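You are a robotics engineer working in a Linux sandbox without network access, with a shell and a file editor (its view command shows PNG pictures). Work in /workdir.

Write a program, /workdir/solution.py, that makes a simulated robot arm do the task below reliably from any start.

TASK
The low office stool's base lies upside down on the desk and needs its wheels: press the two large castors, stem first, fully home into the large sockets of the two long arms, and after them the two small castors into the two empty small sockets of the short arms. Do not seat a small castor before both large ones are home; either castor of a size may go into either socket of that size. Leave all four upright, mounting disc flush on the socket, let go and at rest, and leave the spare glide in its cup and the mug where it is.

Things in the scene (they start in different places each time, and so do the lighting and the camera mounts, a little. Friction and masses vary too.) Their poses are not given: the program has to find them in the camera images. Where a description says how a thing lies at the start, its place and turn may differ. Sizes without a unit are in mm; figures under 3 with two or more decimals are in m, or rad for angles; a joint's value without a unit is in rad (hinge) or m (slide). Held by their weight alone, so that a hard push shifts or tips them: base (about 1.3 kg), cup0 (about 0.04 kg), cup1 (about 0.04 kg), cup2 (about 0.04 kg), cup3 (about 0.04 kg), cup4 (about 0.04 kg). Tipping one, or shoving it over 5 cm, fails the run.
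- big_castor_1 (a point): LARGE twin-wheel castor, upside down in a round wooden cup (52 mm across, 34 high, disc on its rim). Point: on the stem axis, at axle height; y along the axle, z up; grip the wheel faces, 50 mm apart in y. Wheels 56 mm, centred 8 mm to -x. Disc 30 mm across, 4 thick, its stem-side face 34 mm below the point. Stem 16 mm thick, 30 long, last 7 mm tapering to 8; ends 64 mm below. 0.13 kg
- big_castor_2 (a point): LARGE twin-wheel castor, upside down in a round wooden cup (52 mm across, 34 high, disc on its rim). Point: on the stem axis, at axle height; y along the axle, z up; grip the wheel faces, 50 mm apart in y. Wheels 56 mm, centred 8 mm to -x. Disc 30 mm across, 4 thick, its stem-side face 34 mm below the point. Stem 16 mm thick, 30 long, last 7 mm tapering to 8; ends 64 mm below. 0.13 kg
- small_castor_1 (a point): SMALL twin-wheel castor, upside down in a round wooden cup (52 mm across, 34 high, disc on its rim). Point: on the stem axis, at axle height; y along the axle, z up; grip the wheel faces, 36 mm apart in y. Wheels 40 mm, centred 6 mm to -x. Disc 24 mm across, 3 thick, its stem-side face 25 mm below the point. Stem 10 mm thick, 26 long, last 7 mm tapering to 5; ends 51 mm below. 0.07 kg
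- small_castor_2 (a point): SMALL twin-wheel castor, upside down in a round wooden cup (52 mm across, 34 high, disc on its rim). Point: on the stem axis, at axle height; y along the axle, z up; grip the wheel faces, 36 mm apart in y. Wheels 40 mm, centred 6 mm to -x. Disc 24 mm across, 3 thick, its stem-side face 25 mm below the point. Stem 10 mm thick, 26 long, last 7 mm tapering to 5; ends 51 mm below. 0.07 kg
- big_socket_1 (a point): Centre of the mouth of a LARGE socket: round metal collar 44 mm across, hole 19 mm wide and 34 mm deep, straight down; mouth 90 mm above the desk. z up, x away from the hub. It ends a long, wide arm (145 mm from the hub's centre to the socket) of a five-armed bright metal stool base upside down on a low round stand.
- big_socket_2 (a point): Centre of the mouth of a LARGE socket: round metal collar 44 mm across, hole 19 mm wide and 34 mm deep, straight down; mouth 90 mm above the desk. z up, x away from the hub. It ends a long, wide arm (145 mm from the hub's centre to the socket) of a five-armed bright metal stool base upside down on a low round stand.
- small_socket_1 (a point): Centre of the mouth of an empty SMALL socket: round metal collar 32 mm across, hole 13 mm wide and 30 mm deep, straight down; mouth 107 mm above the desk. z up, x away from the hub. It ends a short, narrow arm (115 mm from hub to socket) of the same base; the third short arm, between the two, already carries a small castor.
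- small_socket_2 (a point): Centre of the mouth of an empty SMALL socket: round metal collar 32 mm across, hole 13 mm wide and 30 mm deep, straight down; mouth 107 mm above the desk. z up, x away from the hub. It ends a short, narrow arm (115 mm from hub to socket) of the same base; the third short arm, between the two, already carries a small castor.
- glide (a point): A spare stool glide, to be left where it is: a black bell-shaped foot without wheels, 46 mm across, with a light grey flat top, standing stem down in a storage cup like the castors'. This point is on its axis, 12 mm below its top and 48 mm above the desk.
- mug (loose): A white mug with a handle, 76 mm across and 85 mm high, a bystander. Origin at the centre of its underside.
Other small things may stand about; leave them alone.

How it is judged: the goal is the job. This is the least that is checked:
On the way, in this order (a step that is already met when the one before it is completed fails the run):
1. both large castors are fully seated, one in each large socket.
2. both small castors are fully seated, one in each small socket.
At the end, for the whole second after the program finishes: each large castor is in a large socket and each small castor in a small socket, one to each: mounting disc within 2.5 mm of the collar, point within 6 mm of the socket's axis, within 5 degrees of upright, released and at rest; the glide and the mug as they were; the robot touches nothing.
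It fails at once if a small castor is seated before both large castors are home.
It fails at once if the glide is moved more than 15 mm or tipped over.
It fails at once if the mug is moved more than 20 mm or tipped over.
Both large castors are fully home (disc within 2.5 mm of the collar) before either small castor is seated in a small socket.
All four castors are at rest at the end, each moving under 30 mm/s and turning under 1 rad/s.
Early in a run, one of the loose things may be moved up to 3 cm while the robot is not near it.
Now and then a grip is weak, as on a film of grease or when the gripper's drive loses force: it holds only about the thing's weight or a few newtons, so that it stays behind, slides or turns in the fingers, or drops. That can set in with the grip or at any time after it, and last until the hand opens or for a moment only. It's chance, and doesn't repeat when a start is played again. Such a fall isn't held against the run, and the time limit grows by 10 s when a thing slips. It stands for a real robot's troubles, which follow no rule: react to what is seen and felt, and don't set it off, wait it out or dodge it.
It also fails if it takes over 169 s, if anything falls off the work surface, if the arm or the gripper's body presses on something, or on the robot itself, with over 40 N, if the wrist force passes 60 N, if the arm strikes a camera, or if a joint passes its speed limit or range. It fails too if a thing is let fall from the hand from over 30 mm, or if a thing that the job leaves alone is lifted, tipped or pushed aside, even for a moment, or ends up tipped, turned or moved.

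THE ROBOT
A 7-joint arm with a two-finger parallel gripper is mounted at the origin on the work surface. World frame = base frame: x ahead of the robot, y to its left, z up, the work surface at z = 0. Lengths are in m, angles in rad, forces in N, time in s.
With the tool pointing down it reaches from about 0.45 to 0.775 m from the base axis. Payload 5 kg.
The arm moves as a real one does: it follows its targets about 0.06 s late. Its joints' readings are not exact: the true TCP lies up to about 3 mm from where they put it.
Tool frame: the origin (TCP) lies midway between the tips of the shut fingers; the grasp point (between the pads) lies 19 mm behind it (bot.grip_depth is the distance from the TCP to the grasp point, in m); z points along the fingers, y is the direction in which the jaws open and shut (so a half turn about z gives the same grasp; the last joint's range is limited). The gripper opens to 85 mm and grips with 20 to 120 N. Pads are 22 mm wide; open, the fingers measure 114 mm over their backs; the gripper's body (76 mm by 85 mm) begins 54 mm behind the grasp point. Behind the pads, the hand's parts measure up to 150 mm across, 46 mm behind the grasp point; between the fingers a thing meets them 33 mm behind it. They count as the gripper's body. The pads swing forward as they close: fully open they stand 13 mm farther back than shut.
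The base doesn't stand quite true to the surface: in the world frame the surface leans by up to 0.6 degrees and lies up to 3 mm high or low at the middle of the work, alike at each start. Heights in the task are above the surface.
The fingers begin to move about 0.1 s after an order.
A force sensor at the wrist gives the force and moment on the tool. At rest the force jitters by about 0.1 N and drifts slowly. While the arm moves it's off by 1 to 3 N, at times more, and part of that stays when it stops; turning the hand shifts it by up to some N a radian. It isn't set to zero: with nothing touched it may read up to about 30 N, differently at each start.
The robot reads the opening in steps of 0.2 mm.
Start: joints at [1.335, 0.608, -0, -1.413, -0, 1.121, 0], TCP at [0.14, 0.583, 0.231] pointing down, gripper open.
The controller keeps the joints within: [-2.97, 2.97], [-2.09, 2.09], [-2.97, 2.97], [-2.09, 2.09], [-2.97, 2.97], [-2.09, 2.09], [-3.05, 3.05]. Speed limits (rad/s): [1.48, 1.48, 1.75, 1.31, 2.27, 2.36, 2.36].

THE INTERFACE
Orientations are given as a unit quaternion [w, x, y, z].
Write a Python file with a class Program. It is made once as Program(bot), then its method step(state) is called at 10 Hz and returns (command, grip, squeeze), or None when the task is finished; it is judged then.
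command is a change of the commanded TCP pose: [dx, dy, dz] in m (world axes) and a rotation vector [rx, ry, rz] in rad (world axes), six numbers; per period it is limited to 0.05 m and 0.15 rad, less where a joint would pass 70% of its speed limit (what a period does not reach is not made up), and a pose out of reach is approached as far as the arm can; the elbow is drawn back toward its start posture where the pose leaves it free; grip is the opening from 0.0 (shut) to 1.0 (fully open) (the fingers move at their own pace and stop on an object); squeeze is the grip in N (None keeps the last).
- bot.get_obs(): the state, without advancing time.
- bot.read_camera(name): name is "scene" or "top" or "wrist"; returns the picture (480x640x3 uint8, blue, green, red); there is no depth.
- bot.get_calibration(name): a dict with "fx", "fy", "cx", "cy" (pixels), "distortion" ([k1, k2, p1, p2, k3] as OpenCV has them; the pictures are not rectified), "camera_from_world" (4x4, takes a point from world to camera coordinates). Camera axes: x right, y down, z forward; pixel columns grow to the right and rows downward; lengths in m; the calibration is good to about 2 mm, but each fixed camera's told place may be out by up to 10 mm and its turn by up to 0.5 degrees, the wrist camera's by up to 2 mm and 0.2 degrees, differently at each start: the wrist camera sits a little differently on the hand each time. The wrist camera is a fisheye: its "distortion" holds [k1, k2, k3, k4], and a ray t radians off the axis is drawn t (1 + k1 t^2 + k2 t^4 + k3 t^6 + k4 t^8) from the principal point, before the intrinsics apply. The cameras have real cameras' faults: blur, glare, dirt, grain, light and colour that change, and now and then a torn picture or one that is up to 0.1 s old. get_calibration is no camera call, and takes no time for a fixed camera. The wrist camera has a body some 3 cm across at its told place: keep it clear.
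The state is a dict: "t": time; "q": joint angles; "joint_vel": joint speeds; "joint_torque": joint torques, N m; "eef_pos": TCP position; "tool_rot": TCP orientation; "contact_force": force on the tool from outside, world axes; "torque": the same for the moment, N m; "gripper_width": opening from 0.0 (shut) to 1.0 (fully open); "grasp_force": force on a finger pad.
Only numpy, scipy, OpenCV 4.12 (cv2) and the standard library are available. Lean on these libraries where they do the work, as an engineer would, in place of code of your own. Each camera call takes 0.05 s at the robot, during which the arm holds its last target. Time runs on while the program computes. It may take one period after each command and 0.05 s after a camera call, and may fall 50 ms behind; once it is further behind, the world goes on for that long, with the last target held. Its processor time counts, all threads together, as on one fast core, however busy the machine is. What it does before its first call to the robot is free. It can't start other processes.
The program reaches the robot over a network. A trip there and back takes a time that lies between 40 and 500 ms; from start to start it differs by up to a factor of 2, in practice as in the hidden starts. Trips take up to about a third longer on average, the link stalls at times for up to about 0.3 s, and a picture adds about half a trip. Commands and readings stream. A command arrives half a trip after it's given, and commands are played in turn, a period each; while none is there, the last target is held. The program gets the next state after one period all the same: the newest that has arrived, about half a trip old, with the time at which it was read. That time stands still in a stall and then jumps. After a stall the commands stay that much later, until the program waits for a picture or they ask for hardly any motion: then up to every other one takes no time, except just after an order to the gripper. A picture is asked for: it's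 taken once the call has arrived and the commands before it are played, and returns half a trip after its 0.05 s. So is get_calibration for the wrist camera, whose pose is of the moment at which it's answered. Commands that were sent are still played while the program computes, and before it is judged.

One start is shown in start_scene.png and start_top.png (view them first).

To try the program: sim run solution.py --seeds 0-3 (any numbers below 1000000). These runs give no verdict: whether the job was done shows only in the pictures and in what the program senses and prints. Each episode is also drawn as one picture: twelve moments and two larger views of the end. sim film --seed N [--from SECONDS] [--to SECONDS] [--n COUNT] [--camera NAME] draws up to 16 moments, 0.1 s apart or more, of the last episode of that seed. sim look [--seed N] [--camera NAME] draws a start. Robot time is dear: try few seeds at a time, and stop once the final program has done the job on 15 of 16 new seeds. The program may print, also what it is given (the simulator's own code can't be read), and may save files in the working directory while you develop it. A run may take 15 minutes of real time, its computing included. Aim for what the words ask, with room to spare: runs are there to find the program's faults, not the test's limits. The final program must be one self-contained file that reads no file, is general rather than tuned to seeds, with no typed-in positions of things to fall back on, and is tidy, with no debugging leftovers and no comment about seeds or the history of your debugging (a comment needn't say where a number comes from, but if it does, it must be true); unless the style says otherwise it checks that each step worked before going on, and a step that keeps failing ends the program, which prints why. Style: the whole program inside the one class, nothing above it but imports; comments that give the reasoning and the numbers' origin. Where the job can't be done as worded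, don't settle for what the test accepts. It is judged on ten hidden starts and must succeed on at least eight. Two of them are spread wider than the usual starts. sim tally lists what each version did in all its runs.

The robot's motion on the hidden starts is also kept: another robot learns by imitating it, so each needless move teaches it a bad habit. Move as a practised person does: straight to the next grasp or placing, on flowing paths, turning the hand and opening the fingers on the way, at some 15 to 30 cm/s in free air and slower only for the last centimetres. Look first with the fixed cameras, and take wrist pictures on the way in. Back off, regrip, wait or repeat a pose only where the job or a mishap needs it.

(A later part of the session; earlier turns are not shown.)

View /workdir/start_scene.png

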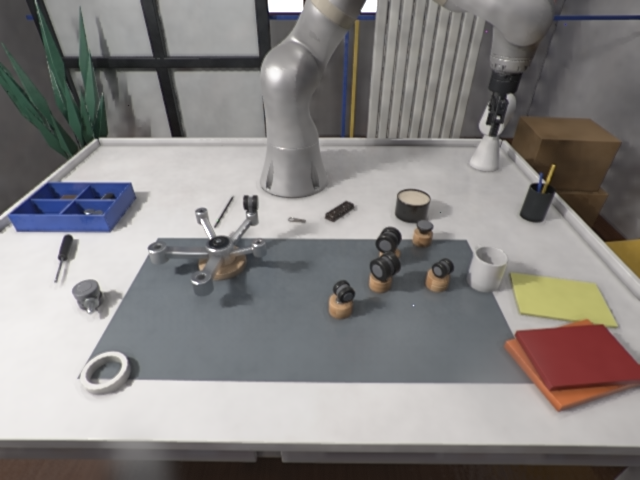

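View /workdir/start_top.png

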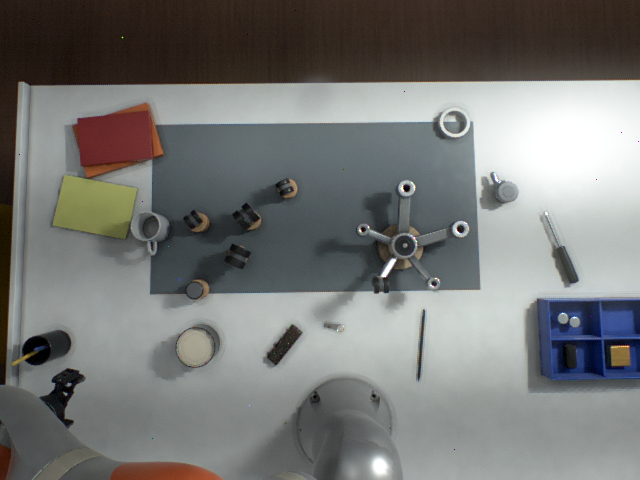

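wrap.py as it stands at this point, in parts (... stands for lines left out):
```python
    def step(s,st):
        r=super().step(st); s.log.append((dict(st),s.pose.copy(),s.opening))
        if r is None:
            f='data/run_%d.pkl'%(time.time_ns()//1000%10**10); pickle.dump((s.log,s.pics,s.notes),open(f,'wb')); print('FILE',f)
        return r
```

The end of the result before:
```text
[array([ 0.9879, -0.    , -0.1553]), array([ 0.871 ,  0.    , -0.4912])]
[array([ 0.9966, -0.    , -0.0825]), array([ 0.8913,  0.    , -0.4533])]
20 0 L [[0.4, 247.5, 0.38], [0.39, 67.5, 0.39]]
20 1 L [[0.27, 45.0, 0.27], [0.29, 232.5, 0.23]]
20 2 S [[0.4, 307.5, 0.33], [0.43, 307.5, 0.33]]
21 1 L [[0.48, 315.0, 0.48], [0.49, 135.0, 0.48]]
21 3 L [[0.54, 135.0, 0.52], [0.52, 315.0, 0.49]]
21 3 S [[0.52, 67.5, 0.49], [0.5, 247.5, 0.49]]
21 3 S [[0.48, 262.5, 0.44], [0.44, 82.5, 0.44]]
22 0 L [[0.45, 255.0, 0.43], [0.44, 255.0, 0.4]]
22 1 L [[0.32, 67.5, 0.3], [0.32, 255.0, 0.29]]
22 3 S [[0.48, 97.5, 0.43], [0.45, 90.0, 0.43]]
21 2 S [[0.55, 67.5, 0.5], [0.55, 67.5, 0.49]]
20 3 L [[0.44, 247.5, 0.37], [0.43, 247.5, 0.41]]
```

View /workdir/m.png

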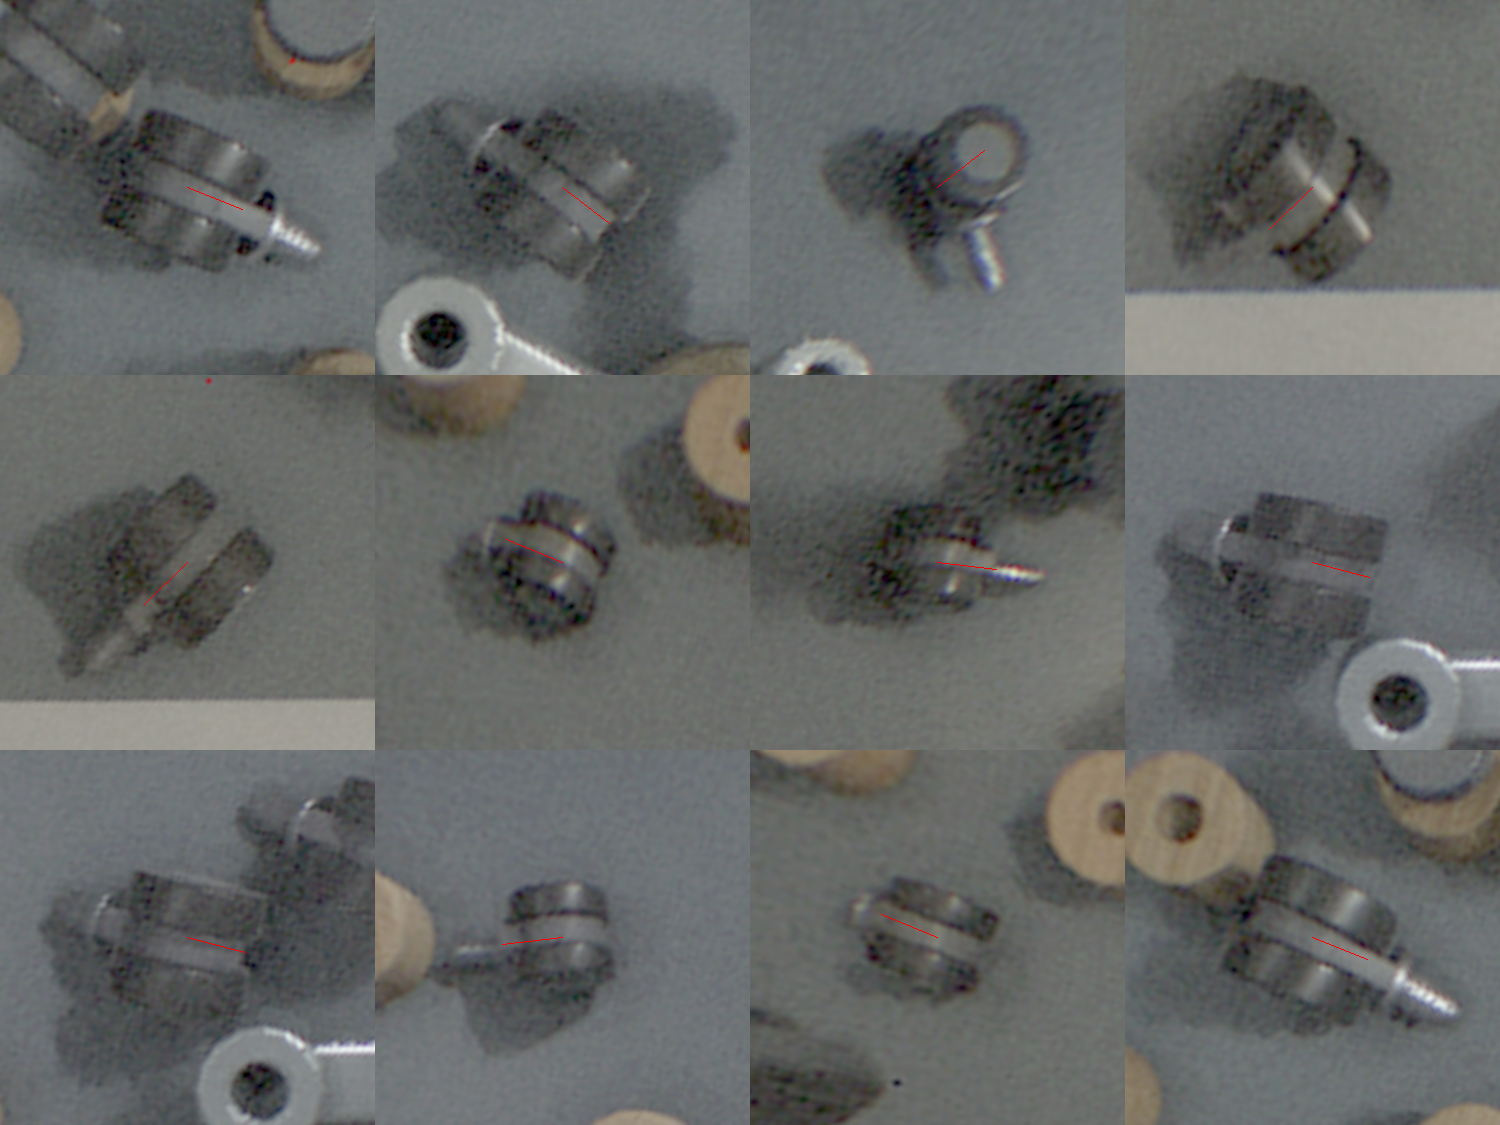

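```bash
cd /workdir; cp solution.py v2.py; cat > solution.py <<'E'
from itertools import combinations
from types import SimpleNamespace as NS

import cv2
import numpy as np
from scipy import ndimage
from scipy.spatial import ConvexHull
from scipy.spatial.transform import Rotation


class Program:
    """Fits the four castors to the stool's base, the large ones first.

    The fixed cameras tell what stands where, to a centimetre or two. One wrist picture on the way
    in to each castor, and one on the way in to its socket, bring that to about a millimetre; as
    the same camera takes both, most of its own error cancels. The wrist's force sensor guides the
    stem down the hole and tells that the disc has met the collar at the right depth.

    Things are found by drawing a simple model of them and matching its edges to the picture.
    The job is a generator that yields one command per period. A pose of the hand is
    [x, y, z, yaw, pitch]: yaw is the heading of its camera side, pitch its lean about the
    jaws' axis (0 is straight down).
    """

    class Mishap(Exception):
        """A step went wrong; the message says how."""

    # From the task: the wheels' radius, the width over their faces and their trail behind the stem;
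    # the disc's radius and its drop below the castor's point; the stem's length; the point's
    # height when it rests in a cup; the radii of collar and hole, the mouth's height, the arm's
    # length. From wrist pictures: the width of one tyre, and by how many fifths of a turn the
    # sockets lie either side of the castor that is already fitted.
    # above: the pads' centre over the axle, which keeps the wheels 8 mm or more off the palm.
    # creep: the last of the press, per period. It runs on for up to two periods after touching.
    # Under a long arm the base then yields; under a short one it is as stiff as 35 N/mm.
    LARGE = NS(name="large", wheel=.028, width=.050, trail=.008, disc=.015, drop=.034, length=.030,
               rest=.068, collar=.022, hole=.0095, mouth=.090, arm=.145, tyre=.0185, fifths=2,
               above=.007, creep=.0007)
    SMALL = NS(name="small", wheel=.020, width=.036, trail=.006, disc=.012, drop=.025, length=.026,
               rest=.059, collar=.016, hole=.0065, mouth=.107, arm=.115, tyre=.013, fifths=1,
               above=.004, creep=.0004)
    GLIDE = NS(name="glide", rest=.048)

    # The models' colours, as (brightness, warmth). Wood counts as bright as the desk, because it
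    # may look lighter or darker than the mat; only its warmth marks it.
    DESK, WOOD, BLACK, DULL, GREY, METAL = (110, 0), (110, 90), (20, 0), (60, 0), (100, 0), (200, 0)
    # The hub's top as measured in wrist pictures: its height, and its rim, dark cap and bolt.
    HUB_TOP = .074
    HUB_RINGS = [(.031, METAL), (.0255, BLACK), (.006, GREY)]
    CIRCLE = np.c_[np.cos(np.arange(24) * np.pi / 12), np.sin(np.arange(24) * np.pi / 12)]
    # The part of the desk that is searched: all that the arm reaches ahead of itself.
    ZONE_CENTRE, ZONE_HALF = np.array([.54, .03]), np.array([.27, .48])

    FULL_OPENING = .085
    FINGER_GAP = .007   # each side of the wheels: ample for the aim, and slim between neighbours
    SQUEEZE = 20        # the least there is, and 15 times a large castor's weight
    FAST = .27          # m/s in free air
    HEADROOM = .025     # over things passed; rounding a path's corners uses up to half of it
    TWIST = 2.75        # the last joint's range less 0.3 rad, as the elbow's swing takes up to 0.25
    TRIES = 4
    # Where to aim the stem, along the hand's x, try after try. The pads fix it sideways, but it
    # can turn between them. The tapered tips find the hole from 4 mm off, so 5 mm leaves no gap.
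    AIMS = (0, .005, -.005, .010, -.010, .015, -.015)

    def __init__(self, bot):
        cv2.setNumThreads(1)
        self.bot = bot
        self.script = self.job()
        self.opening = self.FULL_OPENING
        self.held = None
        self.shapes = {}

    def step(self, state):
        self.state = state
        try:
            command = next(self.script)
            return command, self.opening / self.FULL_OPENING, self.SQUEEZE
        except StopIteration:
            print(f"All four castors are home after {state['t']:.1f} s.")
        except self.Mishap as why:
            print(f"Stopped at {state['t']:.1f} s: {why}.")
        return None

    # ------------------------------------------------------------------ the job

    def job(self):
        tool = self.tool_matrix()
        self.pose = np.r_[tool[:3, 3], np.arctan2(tool[1, 0], tool[0, 0]), 0]
        self.sent = tool[:3, 3], Rotation.from_matrix(tool[:3, :3])
        self.calm = self.state["contact_force"]
        self.lens = self.bot.get_calibration("wrist")
        self.mount = np.linalg.inv(self.lens["camera_from_world"] @ tool)
        self.survey()
        for kind in (self.LARGE, self.LARGE, self.SMALL, self.SMALL):
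            castor = min((item for item in self.items if item.kind is kind),
                         key=lambda item: np.linalg.norm(item.xy - self.pose[:2]))
            # The far socket first, so that the second castor need not be lifted over the first.
            socket = max((s for s in self.sockets if s.kind is kind and not s.castor),
                         key=lambda s: np.linalg.norm(self.socket_xy(s) - castor.xy))
            yield from self.fit(castor, socket)
        yield from self.move((self.raised(self.pose, .07), .2))

    def fit(self, castor, socket):
        """Take one castor from its cup to its socket, starting over while that can help."""
        name = castor.kind.name
        for attempt in range(self.TRIES):
            try:
                yield from self.pick(castor, socket, attempt)
                felt_home = yield from self.insert(socket)
                yield from self.release(socket)
                if felt_home or (yield from self.seen_home(socket)):
                    self.items.remove(castor)
                    return
                raise self.Mishap("it does not stand in its socket")
            except self.Mishap as why:
                if self.held and self.holding():
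                    raise self.Mishap(f"a {name} castor is still in the hand, but {why}") from None
                print(f"At {self.state['t']:.1f} s, {name} castor: {why}.")
            # Fingers that lost the castor have shut, and it is in its cup again unless it fell.
            self.held, socket.castor = None, None
        raise self.Mishap(f"a {name} castor could not be fitted in {self.TRIES} tries")

    def pick(self, castor, socket, attempt):
        kind = castor.kind
        opening = kind.width + 2 * self.FINGER_GAP
        # A further try looks from higher up, which sees wider and past a smear on the lens.
        hover = self.raised(self.plan_grasp(castor, socket), .07 + .02 * attempt)
        yield from self.travel(hover, opening)
        view = yield from self.look(settle=1)
        self.refind(view, castor, reach=.05 + .015 * attempt)
        grasp = self.plan_grasp(castor, socket)
        # The fingertips are in line before they come level with the wheels' top.
        yield from self.move((self.raised(grasp, kind.wheel + .025), .15),
                             (self.raised(grasp, .015), .15), (grasp, .08), guard=10)
        self.opening = 0
        for _ in range(12):
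            yield from self.hold(1)
            if self.state["grasp_force"] > 5 and self.gap() < kind.width + .003:
                break
        if abs(self.gap() - kind.width) > .003:
            yield from self.open_fingers(opening)
            raise self.Mishap("the fingers did not shut on its wheel faces")
        into_tool = self.turn(grasp).inv()
        self.held = NS(castor=castor, kind=kind, turn=into_tool * self.upright(castor.yaw),
                       point=into_tool.apply(self.over_desk(castor.xy, kind.rest) - grasp[:3]))

    def insert(self, socket):
        """Carry the castor over and press it in. True if it was felt to arrive fully home."""
        length = socket.kind.length
        for aim in self.AIMS:
            slide = yield from self.carry(socket)
            depth, push = yield from self.press(socket, aim, slide)
            if depth + max(slide, 0) > length / 2:
                # The stem passed the mouth freely and stopped at its own length: the disc is on
                # the collar. A weak grip slides there, at a newton or two.
                return aim == 0 and abs(slide) < .005 and -.002 < depth - length < .004 and push > 1
            print(f"At {self.state['t']:.1f} s, {socket.kind.name} castor: its stem missed the hole.")
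            yield from self.move((self.raised(self.pose, .015), .1), guard=np.inf)
        raise self.Mishap("its stem does not find the hole")

    def carry(self, socket):
        """Bring the castor to where its socket shows, and look. Returns how far it has slid."""
        target = self.socket_xy(socket)
        heading = self.bearing(target - self.held.castor.xy)
        azimuth = self.bearing(target)
        # A castor may stand in its socket at any yaw. The hand turns only so far that its camera
        # roughly leads: 5 cm short of the socket it then sees the collar clear of the wheels.
        yaw = np.clip(self.pose[3], heading - 1.1, heading + 1.1)
        yaw = np.clip(yaw, azimuth - self.TWIST, azimuth + self.TWIST)
        for attempt in range(self.TRIES):
            short = self.socket_xy(socket) - (.05 + .015 * attempt) * self.along(yaw)
            yield from self.travel(self.tip_at(np.r_[short, socket.kind.mouth + .035], yaw))
            view = yield from self.look(settle=2)
            if self.refind_socket(view, socket):
                return self.slide_in_hand(view)
        raise self.Mishap("its socket is not to be seen")

    def press(self, socket, aim, slide):
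        """Lower the stem into the hole until something stops it. Returns that depth and push."""
        kind, yaw = socket.kind, self.pose[3]
        mouth = self.tip_at(self.over_desk(self.socket_xy(socket) + aim * self.along(yaw), kind.mouth), yaw)
        # The depth of home is known to half a millimetre, but a slide of under 3 mm can pass
        # unseen. One that was seen is only roughly known, so it widens the slow stretch.
        early, late = 1.2 * max(slide, 0), 1.2 * max(-slide, 0)
        slow_from, deepest = kind.length - .003 - early, kind.length + .0025 + late
        path = self.path((self.raised(mouth, .022 + early), .15), (self.raised(mouth, .006 + early), .07),
                         (self.raised(mouth, early - .005), .025), (self.raised(mouth, -slow_from), .055))
        path = list(path[path[:, 2] > mouth[2] - slow_from + kind.creep / 2])
        zero, limit, shift = self.calm, 8, np.zeros(5)
        while True:
            self.check_hold()
            depth = mouth[2] - self.state["eef_pos"][2]
            force = self.state["contact_force"] - zero
            if force[2] > limit or depth > deepest:
                return depth, force[2]
            if depth < -.004 - early:
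                # The sensor shifts as the arm moves, so it is zeroed up to the last moment.
                zero = zero + force / 2
            else:
                # The taper rubs with up to 3.5 N. Sideways the hand gives way to anything over
                # the noise, at less than the 1 mm per 8 N by which the arm itself springs.
                limit = 5
                side = np.linalg.norm(force[:2])
                shift[:2] += force[:2] / max(side, 1) * np.clip((side - 1) * 1e-4, 0, .0005)
            # Near contact the target never runs far ahead of the last reading, so a slow or
            # stalled link cannot build up force.
            lead = self.state["eef_pos"][2] - self.pose[2]
            goal = self.pose
            if path:
                if lead < .008 or depth < -.012 - early:
                    goal = path.pop(0) + shift
            elif lead < 2 * kind.creep:
                goal = np.r_[mouth[:2] + shift[:2], self.pose[2] - kind.creep, mouth[3:]]
            yield self.command(goal)

    def release(self, socket):
        held, self.held = self.held, None
        socket.castor = NS(yaw=(self.turn(self.pose) * held.turn).as_euler("ZYX")[0])
        yield from self.open_fingers(held.kind.width + 2 * self.FINGER_GAP)

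    def open_fingers(self, opening):
        self.opening = opening
        for _ in range(15):
            yield from self.hold(1)
            if self.gap() > opening - 1.6 * self.FINGER_GAP and self.state["grasp_force"] < 1:
                return
        raise self.Mishap("the fingers did not open")

    def seen_home(self, socket):
        """Where the feel left doubt, look on the way up whether the castor stands in its socket."""
        kind = socket.kind
        yield from self.move((self.raised(self.pose, .07), .2))
        view = yield from self.look(settle=1)
        seat = self.over_desk(self.socket_xy(socket), kind.mouth + kind.drop)
        turns = [self.upright(socket.castor.yaw + half) for half in (0, np.pi)]
        found = self.locate(view, kind, seat, .015, .001, turns, cup=False)
        # A stem 1.5 mm to one side in its hole, the aim's own error, and the trail if the
        # match has the castor back to front: a castor outside the hole cannot stand at all.
        return found.score > .33 and np.linalg.norm(found.xy - seat[:2]) < .005 + kind.trail

    # ------------------------------------------------------------------ planning

    @staticmethod
    def over_desk(xy, height):
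        """The point at a height above the desk, whose lean was measured by touching it."""
        return np.r_[xy, height - .0027 - .002 * (xy[0] - .55) + .0066 * xy[1]]

    def socket_xy(self, socket):
        return self.hub + socket.kind.arm * self.along(self.base_yaw + socket.angle)

    def obstacles(self, but=None):
        """Points on the base and on every castor and cup but one."""
        def body(kind, yaw, cup):
            return self.upright(yaw).apply(np.vstack([part for part, _ in self.shape(kind, 0, cup)]))

        hub = np.r_[self.hub, self.HUB_TOP]
        cloud = [self.drum(self.HUB_RINGS[0][0], 0, 0) + hub]
        for socket in self.sockets:
            kind = socket.kind
            mouth = np.r_[self.socket_xy(socket), kind.mouth]
            cloud += [self.drum(kind.collar, 0, 0) + mouth, np.linspace(hub, mouth, 10)]
            if socket.castor:
                cloud.append(body(kind, socket.castor.yaw, False) + mouth + [0, 0, kind.drop])
        cloud += [body(item.kind, item.yaw, True) + np.r_[item.xy, item.kind.rest]
                  for item in self.items if item is not but]
        return np.vstack(cloud)

    def clearance(self, pose, opening, cloud):
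        """The least distance from the hand, taken as a stack of boxes, to a cloud of points."""
        x, y, z = self.turn(pose).inv().apply(cloud - pose[:3]).T
        behind = -z - self.bot.grip_depth
        backs = opening / 2 + .0145
        # Fingers, links, knuckles, body and camera, after the task's sizes of the hand: centre in
        # x, half sizes in x and y, and how far behind the grasp point the box begins.
        boxes = [(0, .011, backs, -.019), (0, .02, backs + .009, .022), (0, .02, backs + .025, .038),
                 (0, .038, .0425, .054), (self.mount[0, 3], .02, .03, .105)]
        return min(np.max([abs(x - at) - a, abs(y) - b, start - behind], axis=0).min()
                   for at, a, b, start in boxes)

    def plan_grasp(self, castor, socket):
        """The grasp on the wheel faces that needs the least turning, now and on to the socket.

        The faces are round, so the hand may lean about the axle where a neighbour is in its way.
        """
        kind = castor.kind
        cloud = self.obstacles(but=castor)
        # Most of the weight is in the wheels. Held above it, a weakly gripped castor hangs straight.
        pads = self.over_desk(castor.xy - .7 * kind.trail * self.along(castor.yaw), kind.rest + kind.above)
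        depth = self.bot.grip_depth + .013 * (kind.width / self.FULL_OPENING) ** 2  # the pads' swing
        azimuth, heading = self.bearing(castor.xy), self.bearing(self.socket_xy(socket) - castor.xy)
        options = []
        for yaw in azimuth + self.wrap(castor.yaw - azimuth + np.array([0, np.pi])):
            for pitch in (0, -.2, .2, -.4, .4):
                pose = np.r_[pads, yaw, pitch]
                pose[:3] += self.turn(pose).apply([0, 0, depth])
                room = self.clearance(pose, kind.width + 2 * self.FINGER_GAP, cloud)
                # The elbow's range lets the wrist be 0.41 to 0.82 m from the shoulder.
                barred = abs(yaw - azimuth) > self.TWIST or not .42 < self.reach(pose) < .805
                # In radians of turning; each millimetre of room short of four counts as 0.4.
                cost = (abs(yaw - self.pose[3]) + .8 * max(abs(yaw - heading) - 1.1, 0) + 4 * abs(pitch)
                        + 400 * max(.004 - room, 0) + 100 * barred)
                options.append((cost, pose))
        return min(options, key=lambda option: option[0])[1]

    def tip(self):
        """The held stem's tip, in the tool frame."""
        kind = self.held.kind
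        return self.held.point + self.held.turn.apply([0, 0, -kind.drop - kind.length])

    def tip_at(self, point, yaw):
        """The hand's pose that holds the castor upright with its tip at a point."""
        stem = self.held.turn.apply([0, 0, -1])
        pose = np.r_[point, yaw, np.arctan2(stem[0], stem[2])]
        pose[:3] -= self.turn(pose).apply(self.tip())
        return pose

    @staticmethod
    def wrist(pose):
        """The wrist's centre as seen from the shoulder.

        A shoulder 0.36 m high, arms of 0.42 and 0.40 m and 0.30 m from the wrist to the TCP
        reproduce the start pose from the start angles.
        """
        yaw, pitch = pose[..., 3], pose[..., 4]
        back = np.stack([np.sin(pitch) * np.cos(yaw), np.sin(pitch) * np.sin(yaw), np.cos(pitch)], axis=-1)
        return pose[..., :3] + .3 * back - [0, 0, .36]

    def reach(self, pose):
        return np.linalg.norm(self.wrist(pose), axis=-1)

    # ------------------------------------------------------------------ moving

    @staticmethod
    def wrap(angle):
        return (angle + np.pi) % (2 * np.pi) - np.pi

    @staticmethod
    def along(yaw):
        return np.array([np.cos(yaw), np.sin(yaw)])

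    @staticmethod
    def bearing(xy):
        return np.arctan2(xy[1], xy[0])

    @staticmethod
    def raised(pose, height):
        return pose + [0, 0, height, 0, 0]

    @staticmethod
    def upright(yaw):
        return Rotation.from_rotvec([0, 0, yaw])

    @staticmethod
    def turn(pose):
        return Rotation.from_euler("ZYX", [pose[3], pose[4], np.pi])

    def tool_matrix(self):
        matrix = np.eye(4)
        matrix[:3, :3] = Rotation.from_quat(self.state["tool_rot"], scalar_first=True).as_matrix()
        matrix[:3, 3] = self.state["eef_pos"]
        return matrix

    def gap(self):
        return self.state["gripper_width"] * self.FULL_OPENING

    def holding(self):
        return self.gap() > self.held.kind.width - .006

    def check_hold(self):
        if self.held and not self.holding():
            raise self.Mishap("it slipped out of the fingers")

    def command(self, pose):
        """The change that takes the commanded pose to this one."""
        position, turn = self.sent
        self.pose = np.array(pose)
        self.sent = self.pose[:3], self.turn(pose)
        return np.r_[self.sent[0] - position, (self.sent[1] * turn.inv()).as_rotvec()]

    @staticmethod
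    def hold(periods):
        for _ in range(periods):
            yield np.zeros(6)

    def path(self, *legs):
        """One pose per period along straight legs, each given as (end, speed).

        A leg is slowed where the elbow or the wrist would near 70% of its speed limit, because
        what the controller cuts off is not made up. Half a second of smoothing then rounds the
        corners and eases the start and the stop.
        """
        poses, times = [self.pose[None]], [[0]]
        for goal, speed in legs:
            leg = np.linspace(poses[-1][-1], goal, 11)
            elbow = np.arccos(np.clip((self.reach(leg) ** 2 - .42 ** 2 - .4 ** 2) / (2 * .42 * .4), -1, 1))
            twist = leg[:, 3] - self.bearing(self.wrist(leg).T)
            turning = abs(np.diff(np.c_[elbow / .75, leg[:, 3] / 1.3, twist / 1.3, leg[:, 4] / .6], axis=0))
            moving = np.linalg.norm(np.diff(leg[:, :3], axis=0), axis=1) / speed
            times.append(np.maximum(moving, turning.max(axis=1)) + 1e-6)
            poses.append(leg[1:])
        times = np.cumsum(np.concatenate(times))
        count = int(np.ceil(times[-1] / .1))
        ticks = np.arange(-3, count + 5) * times[-1] / count
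        kernel = np.array([1, 2, 3, 2, 1]) / 9
        return np.array([np.convolve(np.interp(ticks, times, column), kernel, "valid")
                         for column in np.vstack(poses).T]).T

    def move(self, *legs, guard=20, opening=None):
        """Follow legs, setting the fingers half way; back off at a force over the guard."""
        path = self.path(*legs)
        for index, pose in enumerate(path):
            self.check_hold()
            # In the first periods the reading may still be of the contact that is being left.
            if index > 3 and np.linalg.norm(self.state["contact_force"] - self.calm) > guard:
                for back in path[index - 4:index - 1][::-1]:
                    yield self.command(back)
                raise self.Mishap("the hand ran into something")
            if opening and index >= len(path) // 2:
                self.opening = opening
            yield self.command(pose)

    def travel(self, goal, opening=None):
        """Go straight to a pose, in height like a string drawn taut over what is in the way.

        If the goal itself is too low for that, the move ends above it.
        """
        share = np.linspace(0, 1, 17)
        route = np.linspace(self.pose, goal, len(share))
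        # The line bends outward where it would cut inside the arm's reach.
        wrist = self.wrist(route)[:, :2]
        radius = np.linalg.norm(wrist, axis=1, keepdims=True)
        route[:, :2] += wrist * np.maximum(min(.43, radius[0, 0], radius[-1, 0]) / radius - 1, 0)
        hang = np.array([self.turn(pose).apply(self.tip() if self.held else np.zeros(3)) for pose in route])
        cloud = self.obstacles(but=self.held and self.held.castor)
        # The open fingers and a held castor lie within 6 cm of the hand's axis. Over bare desk the
        # hand keeps above the mug's 85 mm, which also lifts a stem well out of its cup.
        near = np.linalg.norm((route[:, :3] + hang)[:, None, :2] - cloud[:, :2], axis=2) < .06
        tops = np.maximum(np.where(near, cloud[:, 2], 0).max(axis=1), .085)
        floor = np.c_[share, np.maximum(tops + self.HEADROOM - hang[:, 2], route[:, 2])]
        hull = ConvexHull(np.vstack([floor, [[0, -1], [1, -1]]]))
        route[:, 2] = np.interp(share, *floor[sorted(i for i in hull.vertices if i < len(floor))].T)
        yield from self.move((route[0], .2), *((pose, self.FAST) for pose in route[1:]), opening=opening)

    # ------------------------------------------------------------------ looking

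    def look(self, settle):
        """A wrist picture. The arm follows 0.06 s late and a picture may be 0.1 s old: settle first."""
        yield from self.hold(settle)
        picture = self.bot.read_camera("wrist")
        self.state = self.bot.get_obs()
        self.calm = self.state["contact_force"]
        tool = self.tool_matrix()
        position, turn = tool[:3, 3], Rotation.from_matrix(tool[:3, :3])
        # If the controller cut some motion off, count on from where the arm has come to rest.
        if np.linalg.norm(position - self.sent[0]) > .0015 or (turn * self.sent[1].inv()).magnitude() > .01:
            self.sent = position, turn
        return self.make_view(picture, self.lens, tool @ self.mount, cv2.fisheye)

    def fixed_view(self, name):
        lens = self.bot.get_calibration(name)
        return self.make_view(self.bot.read_camera(name), lens, np.linalg.inv(lens["camera_from_world"]), cv2)

    def survey(self):
        for _ in range(self.TRIES):
            top, scene = self.fixed_view("top"), self.fixed_view("scene")
            if self.find_base(top, scene) and self.find_items(top, scene):
                return
        raise self.Mishap("the fixed cameras do not show the base and its four castors")

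    def find_base(self, top, scene):
        """Find the base in both views, and use it to bring the two cameras into agreement."""
        step, yaws = .003, np.radians(np.arange(0, 360, 2))
        self.sockets = [NS(kind=kind, angle=side * kind.fifths * 2 * np.pi / 5, castor=None)
                        for kind in (self.LARGE, self.SMALL) for side in (-1, 1)]
        above, aside = (self.base_scores(view, self.ZONE_CENTRE, self.ZONE_HALF - .1, step, yaws)
                        for view in (top, scene))
        # The two cameras' errors can add up to 3 cm, and the slanting view is the less sharp.
        both = above + np.array([cv2.dilate(scores, np.ones((21, 21))) for scores in aside]) / 2
        best, score, at = self.best_of(both)
        self.hub, self.base_yaw, self.base_checked = self.ZONE_CENTRE + at * step, yaws[best], False
        _, _, at = self.best_of(self.base_scores(scene, self.hub, .033, step, yaws[best:best + 1]))
        scene.eye = scene.eye - np.r_[at * step, 0]
        fitted = NS(kind=self.SMALL, angle=0)
        seat = np.r_[self.socket_xy(fitted), self.SMALL.mouth + self.SMALL.drop]
        fitted.castor = self.locate(top, self.SMALL, seat, .004, .002, self.yaws(12), cup=False)
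        self.sockets.append(fitted)
        return score > .5  # a base scores 0.75 or more

    def find_items(self, top, scene):
        """Find two large castors, two small ones and the glide.

        Wheels show best from above and cups from the side, so each view proposes spots, and a smear
        on one lens hides nothing. Each spot is tried as each kind in both views. A small castor
        fits a part of a large one fairly well, so the five are chosen together.
        """
        step, kinds = .003, (self.LARGE, self.SMALL, self.GLIDE)
        turns = {kind.name: self.yaws(1 if kind is self.GLIDE else 16) for kind in kinds}
        wheels = np.vstack([self.scores(top, kind, np.r_[self.ZONE_CENTRE, kind.rest], self.ZONE_HALF, step,
                                        turns[kind.name][:8], cup=kind is self.GLIDE) for kind in kinds])
        warmth = self.rectify(scene, np.r_[self.ZONE_CENTRE, .02], self.ZONE_HALF, step)[..., 1]
        cups = cv2.GaussianBlur(warmth, (0, 0), .012 / step) - cv2.GaussianBlur(warmth, (0, 0), .03 / step)
        spots = []
        for xy in self.summits(wheels.max(axis=0), step) + self.summits(cups, step):
            on_base = (np.linalg.norm(xy - self.hub) < .12
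                       or np.linalg.norm(xy - self.socket_xy(self.sockets[-1])) < .04)
            if not on_base and all(np.linalg.norm(xy - other) > .018 for other in spots):
                spots.append(xy)

        def fit(kind, xy):
            above, aside = (self.scores(view, kind, np.r_[xy, kind.rest], .024, step, turns[kind.name])
                            for view in (top, scene))
            both = (above + ndimage.maximum_filter(aside, (1, 3, 3))) / 2
            return self.best_fit(both, kind, xy, step, turns[kind.name])

        large, small, glide = (sorted((fit(kind, xy) for xy in spots), key=lambda item: -item.score)[:8]
                               for kind in kinds)
        sets = [[*a, *b, c] for a in combinations(large, 2) for b in combinations(small, 2) for c in glide]
        sets.sort(key=lambda items: -sum(item.score for item in items))
        self.items = next((items for items in sets
                           if all(np.linalg.norm(a.xy - b.xy) > .05 for a, b in combinations(items, 2))), [])
        # Castors score 0.45 or more, clutter up to 0.3.
        return self.items and min(item.score for item in self.items[:4]) > .32

    def refind(self, view, castor, reach):
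        """Place the castor exactly, and its neighbours roughly: any of them may have been moved."""
        kind, turns = castor.kind, self.yaws(20)
        scores = self.scores(view, kind, self.over_desk(castor.xy, kind.rest), reach, .002, turns)
        # Only the cup tells front from back, and large wheels can hide most of it from here, so
        # what the fixed cameras saw of it keeps a say.
        scores += np.float32([.025 * np.cos(turn.as_rotvec()[2] - castor.yaw) for turn in turns])[:, None, None]
        rough = self.best_fit(scores, kind, castor.xy, .002, turns)
        spacing = np.radians(6)
        turns = [self.upright(rough.yaw + i * spacing) for i in range(-2, 3)]
        scores = self.scores(view, kind, self.over_desk(rough.xy, kind.rest), .006, .001, turns)
        _, score, at = self.best_of(scores)
        if score < .4:  # a castor scores 0.5 or more, an empty cup up to 0.25
            raise self.Mishap("it is not standing in its cup")
        castor.xy = rough.xy + at * .001
        castor.yaw = rough.yaw + spacing * self.best_of(scores.max(axis=(1, 2))[None, None])[2][0]
        for item in self.items:
            if item is not castor and np.linalg.norm(item.xy - castor.xy) < .16:
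                found = self.locate(view, item.kind, self.over_desk(item.xy, item.kind.rest), .04, .002,
                                    [self.upright(item.yaw)])
                if found.score > .5:
                    item.xy = found.xy

    def refind_socket(self, view, socket):
        """Place the socket by its own collar; at first sight, after matching the whole base."""
        kind = socket.kind
        if not self.base_checked:
            yaws = self.base_yaw + np.radians(np.arange(-15, 16))
            best, score, at = self.best_of(self.base_scores(view, self.hub, .055, .002, yaws))
            if score > .22:  # a mean over all its rings, of which the hand hides some
                self.hub, self.base_yaw = self.hub + at * .002, yaws[best]
        mouth = self.over_desk(self.socket_xy(socket), kind.mouth)
        _, score, at = self.best_of(self.ring_scores(view, mouth, .015, .001, self.collar(kind)))
        self.base_checked = score > .42  # a collar in plain sight scores 0.55 or more
        if self.base_checked:
            self.hub = self.hub + at * .001
        return self.base_checked

    def slide_in_hand(self, view):
        """How far the castor has slid down in the fingers, to a few millimetres.

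        The camera sees it at a slant, so a slide shows as a shift toward the camera's side.
        """
        held, turn = self.held, self.turn(self.pose)
        point = self.pose[:3] + turn.apply(held.point)
        found = self.locate(view, held.kind, point, .018, .001, [turn * held.turn], cup=False)
        forward, sight = self.along(self.pose[3]), view.eye - point
        shift = (found.xy - point[:2]) @ forward
        if abs(shift) < .0015:  # twice the scatter of a castor that has not moved
            return 0
        slant = max(sight[:2] @ forward / sight[2], .3)
        return np.clip(shift / slant, -.01, .02)

    # ------------------------------------------------------------------ matching

    @staticmethod
    def make_view(picture, lens, pose, model):
        """A picture as log brightness and warmth, which both hold up under changes of exposure."""
        picture = picture.astype(np.float32)
        blue, _, red = cv2.split(cv2.GaussianBlur(picture, (0, 0), 1))
        grey = cv2.transform(picture, np.full((1, 3), 1 / 3))
        layers = cv2.merge([cv2.log(grey + 15), (red - blue) / (red + blue + 20)])
        matrix = np.array([[lens["fx"], 0, lens["cx"]], [0, lens["fy"], lens["cy"]], [0, 0, 1]])
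        return NS(layers=layers, matrix=matrix, distortion=np.asarray(lens["distortion"]),
                  turn=pose[:3, :3], eye=pose[:3, 3], model=model)

    @staticmethod
    def rectify(view, centre, half, step):
        """The view as cast on the level plane through a centre: columns along x, rows along y."""
        count = np.round(np.broadcast_to(half, 2) / step).astype(int)
        focal = (view.eye[2] - centre[2]) / step
        u, v = (view.eye[:2] - centre[:2]) / step + count
        plane = np.array([[focal, 0, -u], [0, focal, -v], [0, 0, -1]])
        maps = view.model.initUndistortRectifyMap(view.matrix, view.distortion, view.turn, plane,
                                                  tuple(2 * count + 1), cv2.CV_32FC1)
        return cv2.remap(view.layers, *maps, cv2.INTER_LINEAR, borderMode=cv2.BORDER_REPLICATE)

    @staticmethod
    def slopes(layers):
        layers = cv2.GaussianBlur(layers, (0, 0), .7)
        return cv2.Sobel(layers, -1, 1, 0, scale=1 / 8), cv2.Sobel(layers, -1, 0, 1, scale=1 / 8)

    def drum(self, radius, low, high, x=0, axis=2):
        """Points on the two rims of a cylinder."""
        ring = self.CIRCLE * radius + [x, 0]
        return np.vstack([np.insert(ring, axis, end, axis=1) for end in (low, high)])

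    def shape(self, kind, eye_y, cup):
        """A thing's convex parts and their colours, far to near for an eye above it at that y.

        What the task does not give (hood, hub caps, rounded tyres) is from wrist pictures.
        """
        side = 0
        if kind is not self.GLIDE:
            face, inner = kind.width / 2, kind.width / 2 - kind.tyre
            side = np.sign(eye_y) * (int(abs(eye_y) > inner) + int(abs(eye_y) > face))
        key = kind.name, side, cup
        if key in self.shapes:
            return self.shapes[key]
        parts = [(self.drum(.026, -kind.rest, .034 - kind.rest), self.WOOD)] if cup else []
        if kind is self.GLIDE:
            parts += [(np.vstack([self.drum(.012, -.014, -.014), self.drum(.023, .004, .011)]), self.BLACK),
                      (self.drum(.021, .012, .012), self.GREY)]
        else:
            def roll(radius, low, high):
                return self.drum(radius, low, high, -kind.trail, axis=1)

            tread, fillet = kind.wheel - .0007, .003
            far, near = ((np.vstack([roll(tread - fillet, s * inner, s * face),
                                     roll(tread, s * (inner + fillet), s * (face - fillet))]), self.BLACK)
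                         for s in ((-1, 1) if side > 0 else (1, -1)))
            hood = roll(.78 * kind.wheel, -inner, inner), self.GREY
            parts.append((self.drum(kind.disc, -kind.drop, .0035 - kind.drop), self.GREY))
            parts += [far, hood, near] if side else [hood, far, near]
            if abs(side) == 2:
                parts.append((roll(.62 * kind.wheel, side / 2 * face, side / 2 * face), self.DULL))
        self.shapes[key] = parts
        return parts

    def draw(self, parts, eye, step, turn=np.eye(3)):
        """The edges of parts as an eye casts them on z = 0, and the place of the drawing's corner."""
        points = np.vstack([part for part, _ in parts]) @ turn.T
        flat = (eye[:2] + (points[:, :2] - eye[:2]) * eye[2] / (eye[2] - points[:, 2:])) / step
        corner = np.floor(flat.min(axis=0)).astype(int) - 3
        size = np.ceil(flat.max(axis=0)).astype(int) + 4 - corner
        # Drawn four times too fine, with four more bits in the vertices, for edges between pixels.
        canvas = np.zeros((4 * size[1], 4 * size[0], 2), np.uint8)
        canvas[..., 0] = self.DESK[0]
        fine = np.round(((flat - corner) * 4 + 1.5) * 16).astype(np.int32)
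        start = 0
        for part, colour in parts:
            cv2.fillConvexPoly(canvas, cv2.convexHull(fine[start:start + len(part)]), colour, shift=4)
            start += len(part)
        du, dv = self.slopes(cv2.resize(canvas, tuple(size), interpolation=cv2.INTER_AREA).astype(np.float32))
        return np.dstack([du, dv]) / cv2.magnitude(du, dv).sum(), corner

    def match(self, view, centre, reach, step, drawings):
        """For each drawing and each shift within reach, the share of its edges that the view has."""
        reach = np.round(np.broadcast_to(reach, 2) / step).astype(int)
        margin = max(max(-corner.min(), (corner + edges.shape[1::-1]).max()) for edges, corner in drawings)
        du, dv = self.slopes(self.rectify(view, centre, (reach + margin) * step, step))
        # Clear edges all count alike, so glare does not outvote the rest; grain is below the floor.
        strength = np.sqrt(du ** 2 + dv ** 2 + np.float32([.07, .035]) ** 2)
        field = np.dstack([du / strength, dv / strength])
        scores = []
        for edges, corner in drawings:
            (u, v), (width, height) = margin + corner, edges.shape[1::-1] + 2 * reach
            scores.append(cv2.matchTemplate(field[v:v + height, u:u + width], edges, cv2.TM_CCORR))
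        return np.array(scores)

    def yaws(self, count):
        return [self.upright(2 * np.pi * i / count) for i in range(count)]

    def scores(self, view, kind, centre, reach, step, turns, cup=True):
        eye = view.eye - centre
        drawings = [self.draw(self.shape(kind, eye @ matrix[:, 1], cup), eye, step, matrix)
                    for matrix in (turn.as_matrix() for turn in turns)]
        return self.match(view, centre, reach, step, drawings)

    def best_fit(self, scores, kind, xy, step, turns):
        best, score, at = self.best_of(scores)
        return NS(kind=kind, score=score, xy=xy + at * step, yaw=turns[best].as_rotvec()[2])

    def locate(self, view, kind, centre, reach, step, turns, cup=True):
        scores = self.scores(view, kind, centre, reach, step, turns, cup)
        return self.best_fit(scores, kind, centre[:2], step, turns)

    def collar(self, kind):
        """A collar's top; its rounded edge makes it look a millimetre smaller than it is."""
        return [(kind.collar - .001, self.METAL), (kind.hole, self.BLACK)]

    def ring_scores(self, view, centre, reach, step, rings):
        """Flat rings look the same from anywhere once the view is cast on their own plane."""
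        parts = [(self.drum(radius, 0, 0), colour) for radius, colour in rings]
        return self.match(view, centre, reach, step, [self.draw(parts, np.array([0, 0, 1]), step)])

    def base_scores(self, view, hub, reach, step, yaws):
        """For each yaw and place of the base, the mean score of its hub and its empty collars."""
        border = int(self.LARGE.arm / step) + 2
        reach = np.round(np.broadcast_to(reach, 2) / step) * step
        middle = self.ring_scores(view, self.over_desk(hub, self.HUB_TOP), reach, step, self.HUB_RINGS)
        total = np.repeat(middle, len(yaws), axis=0)
        _, height, width = total.shape
        empty = [socket for socket in self.sockets if not socket.castor]
        for kind in (self.LARGE, self.SMALL):
            rings = self.ring_scores(view, self.over_desk(hub, kind.mouth), reach + border * step, step,
                                     self.collar(kind))
            rings = cv2.GaussianBlur(rings[0], (0, 0), .7)
            for socket in (s for s in empty if s.kind is kind):
                corners = np.round(border + kind.arm / step * self.along(yaws + socket.angle).T).astype(int)
                for layer, (u, v) in zip(total, corners):
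                    layer += rings[v:v + height, u:u + width]
        return total / (1 + len(empty))

    @staticmethod
    def best_of(scores):
        """The top of a stack of score maps: its layer, its score, its shift in fractional pixels."""
        layer, v, u = np.unravel_index(scores.argmax(), scores.shape)
        at = np.array([u, v], float)
        for axis, (line, i) in enumerate(((scores[layer, v], u), (scores[layer, :, u], v))):
            if 0 < i < len(line) - 1:
                a, b, c = line[i - 1:i + 2]
                at[axis] += (a - c) / 2 / min(a - 2 * b + c, -1e-9)
        return layer, float(scores[layer, v, u]), at - (np.array(scores.shape[:0:-1]) - 1) / 2

    def summits(self, scores, step):
        """The nine highest peaks of a map of the zone: five things, the base's two, two spare."""
        v, u = np.nonzero(scores == ndimage.maximum_filter(scores, int(.06 / step)))
        best = np.argsort(-scores[v, u])[:9]
        return list(self.ZONE_CENTRE + (np.c_[u, v][best] - (np.array(scores.shape[::-1]) - 1) / 2) * step)
E
cat > wrap.py <<'E'

import pickle, time
np.set_printoptions(precision=2,suppress=True,linewidth=200)
Core=Program
class Program(Core):
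    def __init__(s,bot):
        super().__init__(bot); s.log=[]; s.pics=[]; s.line=''; s.last=[]
    def best_of(s,sc):
        r=Core.best_of(sc); s.last=s.last[-8:]+[r]; return r
    def survey(s):
        super().survey(); print('items',[(i.kind.name[0],round(i.score,2)) for i in s.items])
    def refind(s,view,c,reach):
        xy=c.xy; s.last=[]
        try: super().refind(view,c,reach)
        finally: s.line+=f"{s.state['t']:.1f} castor {s.last[1][1]:.2f} d={(c.xy-xy)*1000} "
    def refind_socket(s,view,k):
        s.last=[]; h=s.hub; r=super().refind_socket(view,k); s.line+=f"| ring {np.array([l[1] for l in s.last])} d={(s.hub-h)*1000} gf={s.state['grasp_force']:.0f} "; return r
    def slide_in_hand(s,view):
        r=super().slide_in_hand(view); s.line+=f'| hand {s.last[-1][1]:.2f} {s.upright(-s.pose[3]).apply(np.r_[s.last[-1][2],0])[:2]} slide {r*1000:.1f} '; return r
    def press(s,k,aim,slide):
        r=yield from super().press(k,aim,slide); print(s.line+f"| {s.state['t']:.1f} depth {(r[0]-k.kind.length)*1000:.1f} F {r[1]:.1f} pitch {s.pose[4]:.1f}"); s.line=''; return r
    def seen_home(s,k):
        r=yield from super().seen_home(k); print('   seen_home',r,round(s.last[-1][1],2),s.last[-1][2]); return r
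    def make_view(s,picture,lens,pose,model):
        s.pics.append((s.state['t'],picture,dict(lens,camera_from_world=np.linalg.inv(pose)),dict(s.state)))
        return Core.make_view(picture,lens,pose,model)
    def step(s,st):
        r=super().step(st); s.log.append((dict(st),s.pose.copy(),s.opening))
        if r is None:
            if s.line: print(s.line)
            f='data/run_%d.pkl'%(time.time_ns()//1000%10**10); pickle.dump((s.log,s.pics,[]),open(f,'wb')); print('FILE',f)
        return r
E
./go.sh 30-37 | grep -v drawn
```

```text
seed 30: ran (44.27 s, 1.68 s of it while the program computed)
  peaks (forces smoothed over 0.04 s; joint_speed as a share of its limit): {'wrist_N': 25.06, 'joint_speed': 0.49}
  printed:
    items [('l', 0.64), ('l', 0.63), ('s', 0.69), ('s', 0.61), ('g', 0.64)]
    4.2 castor 0.67 d=[8.22 3.91] | ring [0.41 0.84] d=[24.21 11.92] gf=23 | hand 0.53 [ 0.09 -0.67] slide 0.0 | 11.4 depth 0.4 F 7.0 pitch 0.0
    14.2 castor 0.72 d=[6.9  3.19] | ring [0.82] d=[1.79 1.44] gf=21 | hand 0.57 [0.88 0.45] slide 0.0 | 20.9 depth 0.2 F 8.1 pitch -0.0
    23.8 castor 0.73 d=[7.86 3.76] | ring [0.81] d=[-2.69 -0.3 ] gf=21 | hand 0.51 [ 0.58 -0.84] slide 0.0 | 31.0 depth 0.5 F 11.1 pitch -0.0
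    34.7 castor 0.67 d=[-1.38  0.91] | ring [0.83] d=[1.21 0.87] gf=22 | hand 0.69 [ 0.5  -0.79] slide 0.0 | 41.8 depth 0.2 F 13.7 pitch -0.0
    All four castors are home after 42.9 s.
seed 31: stopped at 169.01 s: out of time (169.01 s, 1.43 s of it while the program computed)
  peaks (forces smoothed over 0.04 s; joint_speed as a share of its limit): {'wrist_N': 14.82, 'joint_speed': 0.52}
  printed:
    items [('l', 0.71), ('l', 0.62), ('s', 0.66), ('s', 0.64), ('g', 0.57)]
    4.3 castor 0.67 d=[-10.29  -2.96] | ring [0.29 0.83] d=[-25.73   3.84] gf=24 | hand 0.40 [1.02 0.64] slide 0.0 | 11.8 depth 0.6 F 5.6 pitch 0.0
    15.4 castor 0.56 d=[-11.97  -5.19] | ring [0.83] d=[-0.95 -0.85] gf=23 | hand 0.54 [-0.94 -0.18] slide 0.0 | 22.1 depth 0.5 F 8.3 pitch -0.0
    24.5 castor 0.67 d=[-14.35  -4.31] | ring [0.61] d=[-5.43  3.23] gf=23 | hand 0.57 [-0.95 -2.06] slide 0.0 | 31.8 depth 0.6 F 12.3 pitch -0.0
seed 32: ran (45.08 s, 1.59 s of it while the program computed)
  peaks (forces smoothed over 0.04 s; joint_speed as a share of its limit): {'wrist_N': 24.12, 'joint_speed': 0.43}
  printed:
    items [('l', 0.68), ('l', 0.6), ('s', 0.7), ('s', 0.69), ('g', 0.62)]
    4.4 castor 0.66 d=[  0.74 -16.48] | ring [0.56 0.92] d=[24.82 -7.3 ] gf=21 | hand 0.44 [-0.01 -0.21] slide 0.0 | 11.4 depth 0.4 F 5.3 pitch 0.0
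    14.3 castor 0.67 d=[-1.63  1.9 ] | ring [0.88] d=[1.03 0.25] gf=22 | hand 0.48 [-0.53 -0.15] slide 0.0 | 20.8 depth 0.3 F 5.9 pitch 0.0
    22.9 castor 0.69 d=[ 0.64 -0.49] | ring [0.85] d=[-1.09 -0.16] gf=28 | hand 0.63 [ 2.2  -0.81] slide 2.3 | 31.2 depth -2.9 F 7.9 pitch 0.2
       seen_home True 0.74 [0.18 0.25]
    35.6 castor 0.69 d=[ 0.83 -4.31] | ring [0.8] d=[0.46 0.22] gf=23 | hand 0.57 [-0.87 -0.51] slide 0.0 | 42.6 depth 0.1 F 8.4 pitch -0.0
    All four castors are home after 43.7 s.
seed 33: ran (41.48 s, 1.51 s of it while the program computed)
  peaks (forces smoothed over 0.04 s; joint_speed as a share of its limit): {'wrist_N': 25.01, 'joint_speed': 0.55}
  printed:
    items [('l', 0.61), ('l', 0.56), ('s', 0.69), ('s', 0.63), ('g', 0.68)]
    3.7 castor 0.66 d=[0.41 2.47] | ring [0.54 0.87] d=[ 3.74 18.06] gf=21 | hand 0.41 [1.45 1.79] slide 0.0 | 10.9 depth 0.4 F 9.2 pitch -0.0
    13.1 castor 0.61 d=[0.81 0.85] | ring [0.85] d=[ 0.08 -0.18] gf=21 | hand 0.46 [1.78 0.92] slide 3.2 | 19.2 depth 0.1 F 7.2 pitch 0.0
    21.9 castor 0.74 d=[-0.68 -2.89] | ring [0.83] d=[-2.59 -1.16] gf=28 | hand 0.37 [ 1.66 -0.69] slide 2.6 | 28.6 depth -2.1 F 19.9 pitch 0.0
       seen_home True 0.68 [ 0.21 -0.51]
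    32.2 castor 0.73 d=[ 1.07 -0.76] | ring [0.84] d=[2.42 2.68] gf=19 | hand 0.51 [ 0.55 -0.9 ] slide 0.0 | 39.1 depth 2.7 F 2.4 pitch 0.0
    All four castors are home after 40.1 s.
seed 34: ran (45.63 s, 1.59 s of it while the program computed)
  peaks (forces smoothed over 0.04 s; joint_speed as a share of its limit): {'wrist_N': 23.24, 'joint_speed': 0.54}
  printed:
    items [('l', 0.69), ('l', 0.63), ('s', 0.7), ('s', 0.69), ('g', 0.65)]
    At 4.1 s, large castor: it is not standing in its cup.
    At 4.9 s, large castor: it is not standing in its cup.
    4.1 castor 0.34 d=[0. 0.] 4.9 castor 0.38 d=[0. 0.] 5.7 castor 0.51 d=[3.04 6.16] | ring [0.35 0.84] d=[-16.13  14.23] gf=24 | hand 0.48 [-1.68  2.96] slide -2.6 | 13.8 depth 6.0 F 3.9 pitch -0.0
       seen_home True 0.6 [0.11 0.85]
    17.8 castor 0.67 d=[1.46 1.93] | ring [0.8] d=[3.22 3.29] gf=23 | hand 0.46 [-0.64 -1.15] slide 0.0 | 23.5 depth 0.4 F 9.9 pitch 0.0
    25.7 castor 0.73 d=[1.88 9.54] | ring [0.83] d=[-2.58  2.13] gf=23 | hand 0.52 [0.53 0.27] slide 0.0 | 32.8 depth -0.0 F 5.8 pitch 0.0
    35.4 castor 0.75 d=[-1.94  0.19] | ring [0.86] d=[-3.9  -4.08] gf=23 | hand 0.62 [0.15 1.06] slide 0.0 | 43.1 depth 0.5 F 10.8 pitch 0.0
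    All four castors are home after 44.2 s.
seed 35: ran (46.42 s, 1.52 s of it while the program computed)
  peaks (forces smoothed over 0.04 s; joint_speed as a share of its limit): {'wrist_N': 19.16, 'joint_speed': 0.56}
  printed:
    items [('l', 0.66), ('l', 0.6), ('s', 0.71), ('s', 0.69), ('g', 0.6)]
    4.8 castor 0.63 d=[-2.25 -1.86] | ring [0.66 0.8 ] d=[17.66 -1.56] gf=21 | hand 0.60 [2.39 4.67] slide 4.2 | 13.7 depth -0.1 F 11.3 pitch 0.0
    16.2 castor 0.62 d=[-0.92 -2.49] | ring [0.77] d=[ 1.92 -1.7 ] gf=26 | hand 0.55 [0.04 0.49] slide 0.0 | 22.6 depth 3.1 F 3.6 pitch -0.0
    25.2 castor 0.69 d=[ 0.53 -0.06] | ring [0.84] d=[-1.38 -0.06] gf=23 | hand 0.60 [0.12 0.12] slide 0.0 | 32.9 depth 0.4 F 13.4 pitch -0.0
    36.4 castor 0.64 d=[-0.51 -0.96] | ring [0.84] d=[ 0.73 -0.19] gf=23 | hand 0.51 [0.9  0.09] slide 0.0 | 43.9 depth 0.4 F 10.8 pitch -0.0
    All four castors are home after 45.0 s.
seed 36: ran (46.19 s, 1.53 s of it while the program computed)
  peaks (forces smoothed over 0.04 s; joint_speed as a share of its limit): {'wrist_N': 15.93, 'joint_speed': 0.55}
  printed:
    items [('l', 0.72), ('l', 0.69), ('s', 0.7), ('s', 0.69), ('g', 0.63)]
    4.1 castor 0.70 d=[3.74 3.04] | ring [0.31 0.87] d=[  3.96 -16.89] gf=24 | hand 0.43 [1.45 0.03] slide 0.0 | 11.9 depth 0.3 F 7.0 pitch 0.0
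    15.6 castor 0.71 d=[4.13 3.42] | ring [0.84] d=[0.15 0.91] gf=24 | hand 0.53 [-0.21 -1.46] slide 0.0 | 22.4 depth 0.5 F 5.8 pitch -0.0
    26.0 castor 0.73 d=[-2.28 -1.03] | ring [0.84] d=[-2.5  -0.56] gf=21 | hand 0.49 [ 1.33 -1.59] slide 0.0 | 33.6 depth 0.3 F 9.4 pitch 0.0
    36.9 castor 0.67 d=[ 0.03 -1.46] | ring [0.79] d=[ 1.42 -0.46] gf=24 | hand 0.56 [ 0.23 -0.04] slide 0.0 | 43.8 depth 0.3 F 9.1 pitch -0.0
    All four castors are home after 44.8 s.
seed 37: stopped at 169.01 s: out of time (169.01 s, 1.46 s of it while the program computed)
  peaks (forces smoothed over 0.04 s; joint_speed as a share of its limit): {'wrist_N': 48.61, 'joint_speed': 0.52}
  printed:
    items [('l', 0.66), ('l', 0.6), ('s', 0.68), ('s', 0.62), ('g', 0.49)]
    4.2 castor 0.54 d=[-6.6  -0.61] | ring [0.36 0.81] d=[-25.71 -11.41] gf=24 | hand 0.49 [-0.65  1.95] slide 0.0 | 10.4 depth 0.3 F 7.1 pitch 0.0
    12.3 castor 0.64 d=[-8.2  -1.46] | ring [0.79] d=[-0.77 -0.13] gf=21 | hand 0.45 [-0.38 -0.91] slide 0.0 | 19.0 depth 0.4 F 8.8 pitch -0.0
    21.1 castor 0.71 d=[-5.85  0.81] | ring [0.84] d=[-0.99 -0.99] gf=23 | hand 0.47 [ 0.34 -0.05] slide 0.0 | 27.9 depth 0.3 F 6.1 pitch 0.0
    30.6 castor 0.71 d=[ 0.36 -1.05] | ring [0.82] d=[0.31 1.34] gf=22 | hand 0.46 [1.6  8.65] slide 2.7 | 35.9 depth -24.3 F 26.9 pitch -0.0
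    At 35.9 s, small castor: its stem missed the hole.
    | ring [0.82] d=[-0.04  0.36] gf=21 | hand 0.35 [-2.04  8.13] slide -3.5 | 39.0 depth -21.2 F 35.1 pitch -0.0
    At 39.0 s, small castor: its stem missed the hole.
    | ring [0.79] d=[-12.5    7.46] gf=21 | hand 0.36 [-2.06  8.24] slide -3.5 | 42.1 depth -18.2 F 46.3 pitch -0.0
    At 42.1 s, small castor: its stem missed the hole.
8 run
```

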